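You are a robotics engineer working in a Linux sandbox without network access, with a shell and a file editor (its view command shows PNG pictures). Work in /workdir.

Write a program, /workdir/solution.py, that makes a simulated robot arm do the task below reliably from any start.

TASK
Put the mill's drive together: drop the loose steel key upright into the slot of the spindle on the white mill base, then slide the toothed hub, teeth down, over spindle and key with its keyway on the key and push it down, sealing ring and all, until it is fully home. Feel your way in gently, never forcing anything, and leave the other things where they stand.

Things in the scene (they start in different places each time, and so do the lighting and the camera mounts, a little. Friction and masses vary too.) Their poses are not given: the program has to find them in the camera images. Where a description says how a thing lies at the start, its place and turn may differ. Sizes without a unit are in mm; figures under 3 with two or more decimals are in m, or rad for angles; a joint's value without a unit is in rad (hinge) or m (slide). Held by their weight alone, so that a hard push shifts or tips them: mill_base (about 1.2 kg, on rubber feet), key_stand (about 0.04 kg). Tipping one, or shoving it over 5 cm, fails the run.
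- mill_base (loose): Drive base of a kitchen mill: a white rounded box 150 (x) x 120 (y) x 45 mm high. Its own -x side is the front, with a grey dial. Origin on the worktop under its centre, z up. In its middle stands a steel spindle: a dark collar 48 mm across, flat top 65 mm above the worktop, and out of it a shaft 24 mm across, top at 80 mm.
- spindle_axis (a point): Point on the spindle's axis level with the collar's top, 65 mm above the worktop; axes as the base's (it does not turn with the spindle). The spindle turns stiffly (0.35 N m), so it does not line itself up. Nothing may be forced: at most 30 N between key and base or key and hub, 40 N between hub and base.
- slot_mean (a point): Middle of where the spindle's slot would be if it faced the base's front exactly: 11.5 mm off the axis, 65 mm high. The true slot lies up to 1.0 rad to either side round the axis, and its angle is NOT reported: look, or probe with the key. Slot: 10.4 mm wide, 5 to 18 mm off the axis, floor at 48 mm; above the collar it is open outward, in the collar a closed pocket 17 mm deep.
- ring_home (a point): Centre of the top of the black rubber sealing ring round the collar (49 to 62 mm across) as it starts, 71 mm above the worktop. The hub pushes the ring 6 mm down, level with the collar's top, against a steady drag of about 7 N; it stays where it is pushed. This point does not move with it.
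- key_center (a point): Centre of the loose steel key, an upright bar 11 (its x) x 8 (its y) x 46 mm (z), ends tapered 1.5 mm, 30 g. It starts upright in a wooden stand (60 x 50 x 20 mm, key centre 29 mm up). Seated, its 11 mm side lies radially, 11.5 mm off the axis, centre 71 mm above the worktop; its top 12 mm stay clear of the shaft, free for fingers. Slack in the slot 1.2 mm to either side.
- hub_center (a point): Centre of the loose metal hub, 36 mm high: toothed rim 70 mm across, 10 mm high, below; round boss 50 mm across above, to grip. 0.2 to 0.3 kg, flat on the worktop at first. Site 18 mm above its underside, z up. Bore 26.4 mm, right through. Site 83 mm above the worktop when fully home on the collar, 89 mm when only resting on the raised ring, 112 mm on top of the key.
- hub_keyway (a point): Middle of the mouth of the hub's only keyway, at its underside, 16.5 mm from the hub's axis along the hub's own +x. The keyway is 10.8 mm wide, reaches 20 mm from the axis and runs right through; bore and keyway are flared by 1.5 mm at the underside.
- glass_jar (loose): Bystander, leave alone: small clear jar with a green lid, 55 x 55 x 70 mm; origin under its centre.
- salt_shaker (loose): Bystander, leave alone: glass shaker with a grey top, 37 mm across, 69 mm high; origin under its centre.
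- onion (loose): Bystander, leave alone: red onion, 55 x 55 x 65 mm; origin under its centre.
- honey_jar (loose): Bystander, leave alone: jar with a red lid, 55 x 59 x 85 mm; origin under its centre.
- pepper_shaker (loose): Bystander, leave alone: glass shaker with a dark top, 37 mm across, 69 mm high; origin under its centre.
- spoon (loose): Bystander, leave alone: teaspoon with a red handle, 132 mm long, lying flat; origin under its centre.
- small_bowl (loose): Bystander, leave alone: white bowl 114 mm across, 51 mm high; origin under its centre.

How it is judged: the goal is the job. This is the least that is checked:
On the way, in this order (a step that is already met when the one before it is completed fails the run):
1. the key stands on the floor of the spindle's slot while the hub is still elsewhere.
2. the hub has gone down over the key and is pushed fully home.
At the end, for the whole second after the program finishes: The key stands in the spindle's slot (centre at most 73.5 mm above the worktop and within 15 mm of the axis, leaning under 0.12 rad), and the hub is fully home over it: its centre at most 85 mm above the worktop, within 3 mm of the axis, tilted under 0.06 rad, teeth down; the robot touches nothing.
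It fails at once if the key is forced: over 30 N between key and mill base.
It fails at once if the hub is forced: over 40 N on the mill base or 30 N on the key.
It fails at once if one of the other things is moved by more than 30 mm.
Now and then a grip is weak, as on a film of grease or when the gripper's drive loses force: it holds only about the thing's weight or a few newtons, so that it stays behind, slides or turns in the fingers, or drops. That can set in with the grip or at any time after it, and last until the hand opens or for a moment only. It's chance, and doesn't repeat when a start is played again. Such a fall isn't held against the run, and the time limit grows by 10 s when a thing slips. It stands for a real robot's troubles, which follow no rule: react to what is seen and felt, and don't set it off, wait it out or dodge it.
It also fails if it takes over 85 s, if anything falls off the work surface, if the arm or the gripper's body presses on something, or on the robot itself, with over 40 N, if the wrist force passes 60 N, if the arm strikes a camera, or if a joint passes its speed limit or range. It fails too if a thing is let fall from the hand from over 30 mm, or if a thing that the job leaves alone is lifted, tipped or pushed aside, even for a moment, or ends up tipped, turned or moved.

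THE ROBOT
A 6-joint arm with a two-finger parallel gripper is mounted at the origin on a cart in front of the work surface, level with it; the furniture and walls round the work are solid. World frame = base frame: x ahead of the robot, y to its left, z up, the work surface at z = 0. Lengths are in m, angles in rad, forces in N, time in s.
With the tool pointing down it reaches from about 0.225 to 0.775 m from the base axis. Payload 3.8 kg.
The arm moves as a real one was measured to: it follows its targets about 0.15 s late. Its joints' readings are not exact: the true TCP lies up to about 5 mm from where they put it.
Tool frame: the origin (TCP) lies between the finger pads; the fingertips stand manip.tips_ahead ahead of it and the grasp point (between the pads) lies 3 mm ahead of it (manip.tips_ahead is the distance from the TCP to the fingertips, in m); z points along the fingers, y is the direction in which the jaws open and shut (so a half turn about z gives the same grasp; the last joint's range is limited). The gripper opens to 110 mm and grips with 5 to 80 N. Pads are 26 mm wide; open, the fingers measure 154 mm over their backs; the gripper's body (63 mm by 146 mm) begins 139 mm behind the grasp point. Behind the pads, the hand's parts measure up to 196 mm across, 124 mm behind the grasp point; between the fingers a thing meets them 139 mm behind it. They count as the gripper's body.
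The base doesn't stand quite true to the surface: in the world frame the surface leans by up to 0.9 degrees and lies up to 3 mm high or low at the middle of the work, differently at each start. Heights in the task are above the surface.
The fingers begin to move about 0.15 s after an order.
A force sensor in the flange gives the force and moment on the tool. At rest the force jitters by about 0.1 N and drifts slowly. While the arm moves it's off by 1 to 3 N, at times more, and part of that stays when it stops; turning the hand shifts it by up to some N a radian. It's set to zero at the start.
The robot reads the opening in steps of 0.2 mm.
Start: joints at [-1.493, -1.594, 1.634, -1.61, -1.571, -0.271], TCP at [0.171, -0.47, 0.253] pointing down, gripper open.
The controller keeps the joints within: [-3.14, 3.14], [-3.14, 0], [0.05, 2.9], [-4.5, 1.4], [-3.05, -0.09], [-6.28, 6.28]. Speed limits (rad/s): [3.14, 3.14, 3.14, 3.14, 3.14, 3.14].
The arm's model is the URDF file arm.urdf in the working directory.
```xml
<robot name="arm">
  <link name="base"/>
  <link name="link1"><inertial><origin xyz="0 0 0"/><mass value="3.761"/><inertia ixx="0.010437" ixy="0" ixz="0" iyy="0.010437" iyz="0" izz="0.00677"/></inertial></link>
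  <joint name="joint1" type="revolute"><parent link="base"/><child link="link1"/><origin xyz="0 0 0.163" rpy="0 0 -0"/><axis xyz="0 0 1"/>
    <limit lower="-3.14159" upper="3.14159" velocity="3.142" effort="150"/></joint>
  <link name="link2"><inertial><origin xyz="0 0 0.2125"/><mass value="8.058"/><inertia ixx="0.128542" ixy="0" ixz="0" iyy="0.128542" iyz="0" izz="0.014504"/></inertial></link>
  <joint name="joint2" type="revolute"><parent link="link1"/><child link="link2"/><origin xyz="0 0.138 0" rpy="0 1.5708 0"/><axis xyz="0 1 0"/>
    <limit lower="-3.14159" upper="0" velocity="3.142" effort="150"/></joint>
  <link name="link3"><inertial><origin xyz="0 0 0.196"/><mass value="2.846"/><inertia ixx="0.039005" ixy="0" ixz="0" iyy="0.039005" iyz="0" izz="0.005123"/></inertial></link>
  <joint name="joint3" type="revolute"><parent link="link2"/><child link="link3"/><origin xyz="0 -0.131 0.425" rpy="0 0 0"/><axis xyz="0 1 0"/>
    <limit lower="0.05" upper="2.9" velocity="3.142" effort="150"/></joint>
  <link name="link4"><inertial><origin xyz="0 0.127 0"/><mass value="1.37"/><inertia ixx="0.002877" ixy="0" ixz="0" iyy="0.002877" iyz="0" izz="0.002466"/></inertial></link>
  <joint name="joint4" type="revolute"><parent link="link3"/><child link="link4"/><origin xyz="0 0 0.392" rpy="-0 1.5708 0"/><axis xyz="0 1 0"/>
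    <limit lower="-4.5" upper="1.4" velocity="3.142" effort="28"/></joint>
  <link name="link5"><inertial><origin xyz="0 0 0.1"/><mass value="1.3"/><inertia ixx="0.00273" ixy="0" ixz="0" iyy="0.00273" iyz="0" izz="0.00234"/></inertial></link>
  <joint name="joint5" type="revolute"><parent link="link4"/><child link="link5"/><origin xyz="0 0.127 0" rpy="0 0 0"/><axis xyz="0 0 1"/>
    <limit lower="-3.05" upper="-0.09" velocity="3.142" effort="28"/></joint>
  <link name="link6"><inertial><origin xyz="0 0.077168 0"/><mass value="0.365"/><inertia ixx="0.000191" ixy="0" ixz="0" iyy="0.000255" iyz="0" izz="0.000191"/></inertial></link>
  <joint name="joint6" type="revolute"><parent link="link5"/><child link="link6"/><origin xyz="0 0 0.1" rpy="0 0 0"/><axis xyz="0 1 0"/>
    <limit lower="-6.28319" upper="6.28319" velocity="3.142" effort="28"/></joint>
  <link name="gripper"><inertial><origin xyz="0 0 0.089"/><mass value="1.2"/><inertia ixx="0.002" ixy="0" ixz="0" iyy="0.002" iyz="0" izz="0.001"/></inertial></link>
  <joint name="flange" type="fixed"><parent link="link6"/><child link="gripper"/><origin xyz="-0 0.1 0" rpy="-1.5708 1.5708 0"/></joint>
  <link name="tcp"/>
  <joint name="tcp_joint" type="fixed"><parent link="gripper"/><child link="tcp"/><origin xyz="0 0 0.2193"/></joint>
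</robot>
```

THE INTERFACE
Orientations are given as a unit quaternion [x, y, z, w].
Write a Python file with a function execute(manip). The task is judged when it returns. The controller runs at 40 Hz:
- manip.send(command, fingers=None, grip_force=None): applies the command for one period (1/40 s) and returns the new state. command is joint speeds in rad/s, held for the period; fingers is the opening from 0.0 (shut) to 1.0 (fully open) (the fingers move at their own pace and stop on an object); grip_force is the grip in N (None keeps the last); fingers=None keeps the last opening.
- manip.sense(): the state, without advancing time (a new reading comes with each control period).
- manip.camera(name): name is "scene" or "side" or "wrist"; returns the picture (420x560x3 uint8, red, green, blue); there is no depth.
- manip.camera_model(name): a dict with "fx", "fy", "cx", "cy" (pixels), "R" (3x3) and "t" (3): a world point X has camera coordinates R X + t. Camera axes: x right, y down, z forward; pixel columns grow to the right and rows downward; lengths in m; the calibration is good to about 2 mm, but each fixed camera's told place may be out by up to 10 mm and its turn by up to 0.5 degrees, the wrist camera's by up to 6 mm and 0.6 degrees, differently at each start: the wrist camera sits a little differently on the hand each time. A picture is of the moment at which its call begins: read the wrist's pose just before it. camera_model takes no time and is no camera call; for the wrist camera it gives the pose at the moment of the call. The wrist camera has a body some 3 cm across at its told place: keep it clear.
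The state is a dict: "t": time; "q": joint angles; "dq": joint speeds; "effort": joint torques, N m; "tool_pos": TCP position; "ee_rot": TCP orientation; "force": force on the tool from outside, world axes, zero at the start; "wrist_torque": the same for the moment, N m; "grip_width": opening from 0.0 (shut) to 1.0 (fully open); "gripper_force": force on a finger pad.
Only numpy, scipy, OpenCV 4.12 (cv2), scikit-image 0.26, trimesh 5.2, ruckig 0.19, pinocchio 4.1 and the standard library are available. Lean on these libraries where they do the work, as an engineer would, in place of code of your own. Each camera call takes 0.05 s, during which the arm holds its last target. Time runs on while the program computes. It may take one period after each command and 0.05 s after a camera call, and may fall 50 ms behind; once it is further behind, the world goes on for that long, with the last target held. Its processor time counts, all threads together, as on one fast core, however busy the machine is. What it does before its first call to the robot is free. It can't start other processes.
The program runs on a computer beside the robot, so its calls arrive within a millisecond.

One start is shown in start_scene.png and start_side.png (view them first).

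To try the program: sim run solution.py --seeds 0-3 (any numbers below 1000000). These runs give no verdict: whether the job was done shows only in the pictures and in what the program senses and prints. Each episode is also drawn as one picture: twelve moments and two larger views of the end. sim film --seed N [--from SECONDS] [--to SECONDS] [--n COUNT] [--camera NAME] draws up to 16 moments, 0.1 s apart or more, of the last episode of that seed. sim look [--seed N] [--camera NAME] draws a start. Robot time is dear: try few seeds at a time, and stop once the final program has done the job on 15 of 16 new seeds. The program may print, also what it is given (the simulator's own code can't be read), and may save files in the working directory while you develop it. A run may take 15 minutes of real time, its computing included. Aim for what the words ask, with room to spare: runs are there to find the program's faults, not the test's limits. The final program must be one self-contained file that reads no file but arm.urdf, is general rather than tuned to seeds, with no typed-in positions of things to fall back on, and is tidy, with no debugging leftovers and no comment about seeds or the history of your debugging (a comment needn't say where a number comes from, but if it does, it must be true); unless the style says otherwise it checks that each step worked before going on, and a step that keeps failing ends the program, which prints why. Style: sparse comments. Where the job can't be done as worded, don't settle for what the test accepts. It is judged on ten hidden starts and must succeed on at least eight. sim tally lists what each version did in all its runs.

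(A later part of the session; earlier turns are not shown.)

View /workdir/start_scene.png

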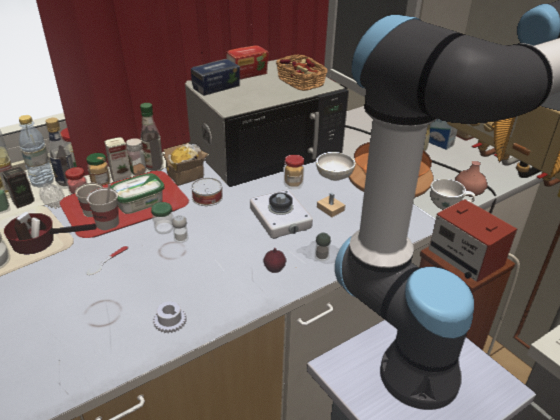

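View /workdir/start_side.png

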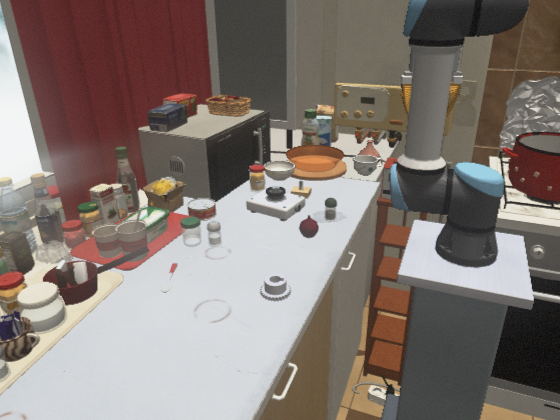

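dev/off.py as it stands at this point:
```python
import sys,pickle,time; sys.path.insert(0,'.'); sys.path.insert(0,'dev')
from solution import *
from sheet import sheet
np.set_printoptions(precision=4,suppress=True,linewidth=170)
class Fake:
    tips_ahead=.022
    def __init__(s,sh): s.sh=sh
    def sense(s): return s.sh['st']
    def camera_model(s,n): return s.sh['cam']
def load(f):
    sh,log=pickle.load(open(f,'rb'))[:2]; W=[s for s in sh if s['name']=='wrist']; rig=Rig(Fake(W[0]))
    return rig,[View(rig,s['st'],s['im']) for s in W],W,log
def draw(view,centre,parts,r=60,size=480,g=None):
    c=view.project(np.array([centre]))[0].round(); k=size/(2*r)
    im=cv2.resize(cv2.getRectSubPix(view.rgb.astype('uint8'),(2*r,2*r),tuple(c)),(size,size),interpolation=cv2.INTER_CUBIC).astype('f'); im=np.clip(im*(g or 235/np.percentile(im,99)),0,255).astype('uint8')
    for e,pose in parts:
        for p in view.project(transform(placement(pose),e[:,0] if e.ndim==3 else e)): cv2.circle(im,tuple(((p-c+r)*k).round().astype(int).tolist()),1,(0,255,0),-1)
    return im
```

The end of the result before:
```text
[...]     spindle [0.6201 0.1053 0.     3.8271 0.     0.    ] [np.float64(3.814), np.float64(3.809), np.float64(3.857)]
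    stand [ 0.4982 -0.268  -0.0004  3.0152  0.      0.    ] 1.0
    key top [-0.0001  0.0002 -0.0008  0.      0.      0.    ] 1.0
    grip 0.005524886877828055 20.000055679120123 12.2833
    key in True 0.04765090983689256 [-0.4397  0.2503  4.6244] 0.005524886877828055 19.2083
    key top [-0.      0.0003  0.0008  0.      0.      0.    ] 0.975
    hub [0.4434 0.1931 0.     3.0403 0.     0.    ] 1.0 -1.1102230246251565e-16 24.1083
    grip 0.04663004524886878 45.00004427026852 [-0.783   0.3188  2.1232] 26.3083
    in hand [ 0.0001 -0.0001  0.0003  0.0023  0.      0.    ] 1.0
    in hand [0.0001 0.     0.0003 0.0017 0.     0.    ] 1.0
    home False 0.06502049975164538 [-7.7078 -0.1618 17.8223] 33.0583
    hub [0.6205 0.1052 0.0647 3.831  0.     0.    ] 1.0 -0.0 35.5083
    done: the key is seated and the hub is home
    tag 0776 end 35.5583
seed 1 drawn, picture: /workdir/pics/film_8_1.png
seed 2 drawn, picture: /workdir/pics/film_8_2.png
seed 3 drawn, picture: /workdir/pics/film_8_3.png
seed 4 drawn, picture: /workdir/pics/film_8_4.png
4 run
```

View /workdir/pics/film_8_3.png

```bash
cd /workdir; cat >> dev/off.py <<'E'
def loadc(tag):
    f=f'dev/d/r{tag}.pkl'; rig,V,W,log=load(f); cal=pickle.load(open(f,'rb'))[2]; rig.set_calibration(cal[0][0]); return rig,V,W,log,cal[0][1]
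def trace(tag,a,b,k=2):
    rig,V,W,log,_=loadc(tag); print(tag)
    for l in [l for l in log if a<l['t']<b][::k]: print(round(l['t'],2),(rig.hand(l['q']).translation*1e3).round(2),l['force'].round(1),round(l['grip_width']*110,2),round(l['gripper_force'],1))
E
cd /workdir; python3 -c "
import sys; sys.path.insert(0,'dev')
from off import *
trace('8497',29.8,32.8,4); trace('1963',14.5,18.7,4); trace('0776',31,33.3,3)
rig,V,W,log,_=loadc('1963'); sheet([w['im'] for w in W[:12]],'dev/m.png',3)"
```

View /workdir/dev/m.png

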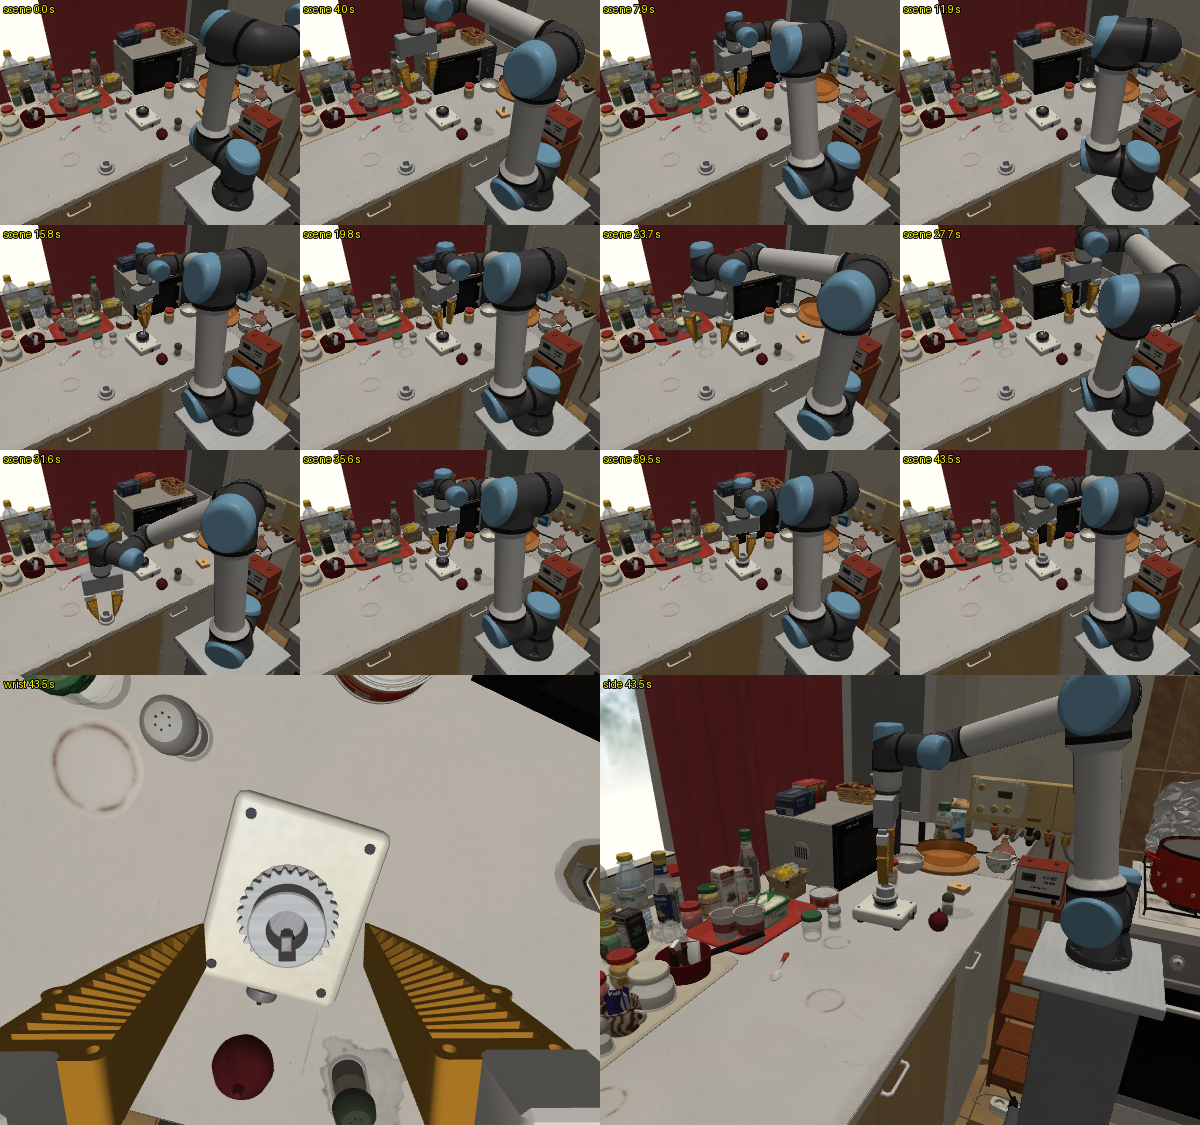

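```text
8497
29.82 [459.5   70.81  90.34] [-0.9  2.1 -2.4] 45.3 45.0
29.93 [459.51  70.82  89.05] [-1.   1.6 -2.2] 45.3 45.0
30.02 [459.53  70.8   87.77] [-1.2  1.6 -2.2] 45.3 45.0
30.12 [459.47  70.81  86.77] [-0.8  1.9 -2.2] 45.3 45.0
30.23 [459.49  70.79  86.19] [-0.8  2.5 -1.9] 45.3 45.0
30.32 [459.52  70.81  85.65] [-0.5  2.  -1.9] 45.3 45.0
30.43 [459.52  70.81  85.07] [-0.7  2.3 -1.9] 45.3 45.0
30.52 [459.59  70.78  84.58] [-3.5  2.4  4.2] 45.3 45.0
30.62 [459.61  70.82  84.15] [-3.7  2.3  4.6] 45.3 45.0
30.73 [459.63  70.82  83.57] [-3.5  2.3  4.8] 45.3 45.0
30.82 [459.63  70.8   82.99] [-3.6  2.3  4.8] 45.3 45.0
30.93 [459.61  70.8   82.37] [-3.6  2.1  4.7] 45.3 45.0
31.02 [459.62  70.83  81.77] [-3.7  1.8  4.6] 45.3 45.0
31.12 [459.63  70.82  81.2 ] [-3.6  2.1  4.4] 45.3 45.0
31.23 [459.61  70.8   80.56] [-3.3  2.   4.5] 45.3 45.0
31.32 [459.61  70.8   79.96] [-3.2  2.1  4.7] 45.3 45.0
31.43 [459.63  70.82  79.37] [-3.4  2.5  4.8] 45.3 45.0
31.52 [459.62  70.8   78.76] [-3.2  2.6  4.6] 45.3 45.0
31.62 [459.69  70.83  78.25] [-3.3  2.7  6.2] 45.3 45.0
31.73 [459.81  70.86  77.72] [-2.9  3.3  6.7] 45.3 45.0
31.82 [459.9   70.9   77.17] [-2.2  3.4  6.7] 45.53 45.1
31.93 [459.98  70.9   76.64] [-2.3  4.   7.9] 45.53 45.6
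32.02 [460.03  70.91  76.11] [-2.8  4.1  9.1] 45.53 46.2
32.12 [460.1   70.93  75.58] [-2.9  3.8 10.3] 45.53 47.0
32.23 [460.19  70.96  75.09] [-3.2  4.2 12.3] 45.53 48.0
32.33 [460.25  70.99  74.54] [-2.7  4.7 13. ] 45.53 50.0
32.42 [460.32  70.99  74.08] [-2.7  4.4 13.2] 45.53 51.9
32.52 [460.35  71.03  73.89] [-2.5  4.8 12.8] 45.53 55.1
32.62 [460.38  71.    73.85] [-2.8  4.4 12.8] 45.53 55.3
32.73 [460.36  71.    73.83] [-2.7  4.7 13.1] 45.53 55.3
1963
14.52 [546.18  34.26 149.99] [-0.  -0.9 -0.4] 1.33 20.0
14.62 [549.13  42.21 150.  ] [ 0.4 -1.7 -0.5] 1.33 20.0
14.72 [550.15  44.85 148.43] [-0.5 -1.7  0.3] 1.33 20.0
14.82 [550.43  45.51 143.37] [-0.3 -2.2  0.2] 1.33 20.0
14.92 [550.41  45.66 136.14] [-0.4 -2.6 -1.1] 1.33 20.0
15.02 [550.28  45.74 130.2 ] [-0.5 -2.5 -1.2] 1.33 20.0
15.12 [550.29  45.76 127.78] [ 0.2 -2.2 -0.6] 1.33 20.0
15.22 [550.34  45.74 127.16] [-0.  -2.2 -0.3] 1.33 20.0
15.32 [550.4   45.71 127.04] [-0.  -2.  -0.3] 1.33 20.0
15.42 [550.42  45.74 126.5 ] [ 0.2 -2.  -0.2] 1.33 20.0
15.52 [550.39  45.7  125.42] [ 0.4 -2.1 -0.4] 1.33 20.0
15.62 [550.39  45.71 124.18] [ 0.2 -1.8 -0.1] 1.33 20.0
15.72 [550.38  45.73 122.87] [ 0.5 -2.2 -0.4] 1.33 20.0
15.82 [550.4   45.72 121.58] [ 0.  -2.  -0.4] 1.33 20.0
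15.92 [550.39  45.73 120.29] [ 0.1 -2.1 -0.4] 1.33 20.0
16.02 [550.4   45.7  118.99] [-0.1 -2.4 -0.4] 1.33 20.0
16.12 [550.41  45.72 117.72] [-0.3 -2.  -0.5] 1.33 20.0
16.22 [550.39  45.73 116.39] [-0.  -2.1  0. ] 1.33 20.0
16.32 [550.4   45.73 115.1 ] [-0.1 -2.  -0.1] 1.33 20.0
16.42 [550.39  45.73 113.8 ] [-0.7 -2.2 -0. ] 1.33 20.0
16.52 [550.39  45.74 112.48] [-0.3 -2.1 -0.4] 1.33 20.0
16.62 [550.39  45.71 111.17] [-0.2 -1.9 -0.3] 1.33 20.0
16.72 [550.39  45.72 109.9 ] [-0.  -2.3 -0.2] 1.33 20.0
16.82 [550.38  45.72 108.59] [-0.4 -2.2 -0.5] 1.33 20.0
16.92 [550.39  45.71 107.29] [-0.4 -1.6 -0.3] 1.33 20.0
17.02 [550.39  45.72 105.99] [ 0.  -1.7 -0. ] 1.33 20.0
17.12 [550.4   45.72 104.7 ] [ 0.4 -2.  -0.3] 1.33 20.0
17.22 [550.4   45.72 103.4 ] [ 0.3 -1.8 -0.1] 1.33 20.0
17.32 [550.39  45.74 102.09] [ 0.3 -1.9 -0.5] 1.33 20.0
17.42 [550.39  45.72 100.77] [-0.  -2.  -0.2] 1.33 20.0
17.52 [550.4   45.71  99.51] [ 0.1 -1.7 -0.7] 1.33 20.0
17.62 [550.39  45.73  98.19] [ 0.  -1.8 -0.2] 1.33 20.0
17.72 [550.37  45.71  96.89] [ 0.  -1.8 -0. ] 1.33 20.0
17.82 [550.39  45.71  95.59] [ 0.1 -1.7 -0.2] 1.33 20.0
17.92 [550.38  45.75  94.29] [ 0.2 -1.7 -0.4] 1.33 20.0
18.02 [550.4   45.73  93.  ] [-0.1 -2.3 -0.2] 1.33 20.0
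18.12 [550.4   45.73  91.7 ] [-0.2 -2.3 -0.2] 1.33 20.0
18.22 [550.39  45.72  90.39] [ 0.6 -2.5 -0.1] 1.33 20.0
18.32 [550.38  45.7   89.1 ] [ 0.5 -1.9  0. ] 1.33 20.0
18.42 [550.47  45.74  87.89] [-0.2 -2.1  4. ] 1.33 20.0
18.52 [550.73  45.68  87.65] [ 0.2 -2.5  4.8] 1.55 20.0
18.62 [550.62  45.67  87.96] [ 0.3 -2.1  2.1] 1.55 20.0
0776
31.01 [620.42 105.13  92.92] [ 5.3  0.  -2.3] 46.63 45.0
31.08 [620.4  105.16  91.92] [ 5.5  0.2 -2.4] 46.63 45.0
31.16 [620.42 105.12  90.95] [ 6.  -0.1 -1.8] 46.63 45.0
31.23 [620.41 105.14  89.97] [ 5.6 -0.2 -1.9] 46.63 45.0
31.31 [620.43 105.14  88.99] [ 5.3 -0.4 -1.7] 46.63 45.0
31.38 [620.44 105.14  88.04] [ 5.1 -0.  -2. ] 46.63 45.0
31.46 [620.4  105.15  87.11] [ 5.2 -0.  -2. ] 46.63 45.0
31.53 [620.38 105.13  86.55] [ 5.2 -0.3 -1.6] 46.63 45.0
31.61 [620.42 105.13  86.18] [ 5.4 -0.1 -1.9] 46.63 45.0
31.68 [620.42 105.16  85.75] [ 5.5  0.  -1.6] 46.63 45.0
31.76 [620.41 105.14  85.28] [ 5.4  0.1 -1.9] 46.63 45.0
31.83 [620.42 105.14  84.86] [ 4.8 -0.3  0.8] 46.63 45.0
31.91 [620.51 105.14  84.75] [ 2.4 -0.3  4.9] 46.63 45.0
31.98 [620.49 105.15  84.44] [ 2.6 -0.1  4.7] 46.63 45.0
32.06 [620.5  105.16  84.01] [ 2.3 -0.3  4.9] 46.63 45.0
32.13 [620.5  105.16  83.57] [ 2.1 -0.1  4.5] 46.63 45.0
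32.21 [620.52 105.16  83.13] [ 2.4 -0.2  5.1] 46.63 45.0
32.28 [620.5  105.15  82.69] [ 2.4 -0.3  4.6] 46.63 45.0
32.36 [620.49 105.17  82.21] [2.7 0.1 4.5] 46.63 45.0
32.43 [620.49 105.16  81.78] [ 2.6 -0.1  4.7] 46.63 45.0
32.51 [620.49 105.15  81.32] [2.1 0.  4.5] 46.63 45.0
32.58 [620.49 105.15  80.87] [2.7 0.1 4.8] 46.63 45.0
32.66 [620.51 105.16  80.43] [2.6 0.3 4.6] 46.63 45.0
32.73 [620.5  105.16  79.96] [2.7 0.2 4.9] 46.63 45.0
32.81 [620.52 105.14  79.54] [2.4 0.1 5. ] 46.63 45.0
32.88 [620.5  105.14  79.07] [2.4 0.  5. ] 46.63 45.0
32.96 [620.51 105.14  78.65] [ 0.9 -0.4  9.7] 46.63 45.0
33.03 [620.57 105.15  78.58] [-1.4  0.1 14.2] 46.63 45.0
33.11 [620.68 105.15  78.53] [-1.7 -0.4 16.3] 46.63 45.0
33.18 [620.69 105.17  78.7 ] [ 2.9 -0.   6.1] 46.63 45.0
33.26 [620.66 105.16  78.74] [ 3.8 -0.1  4.1] 46.63 45.0
```

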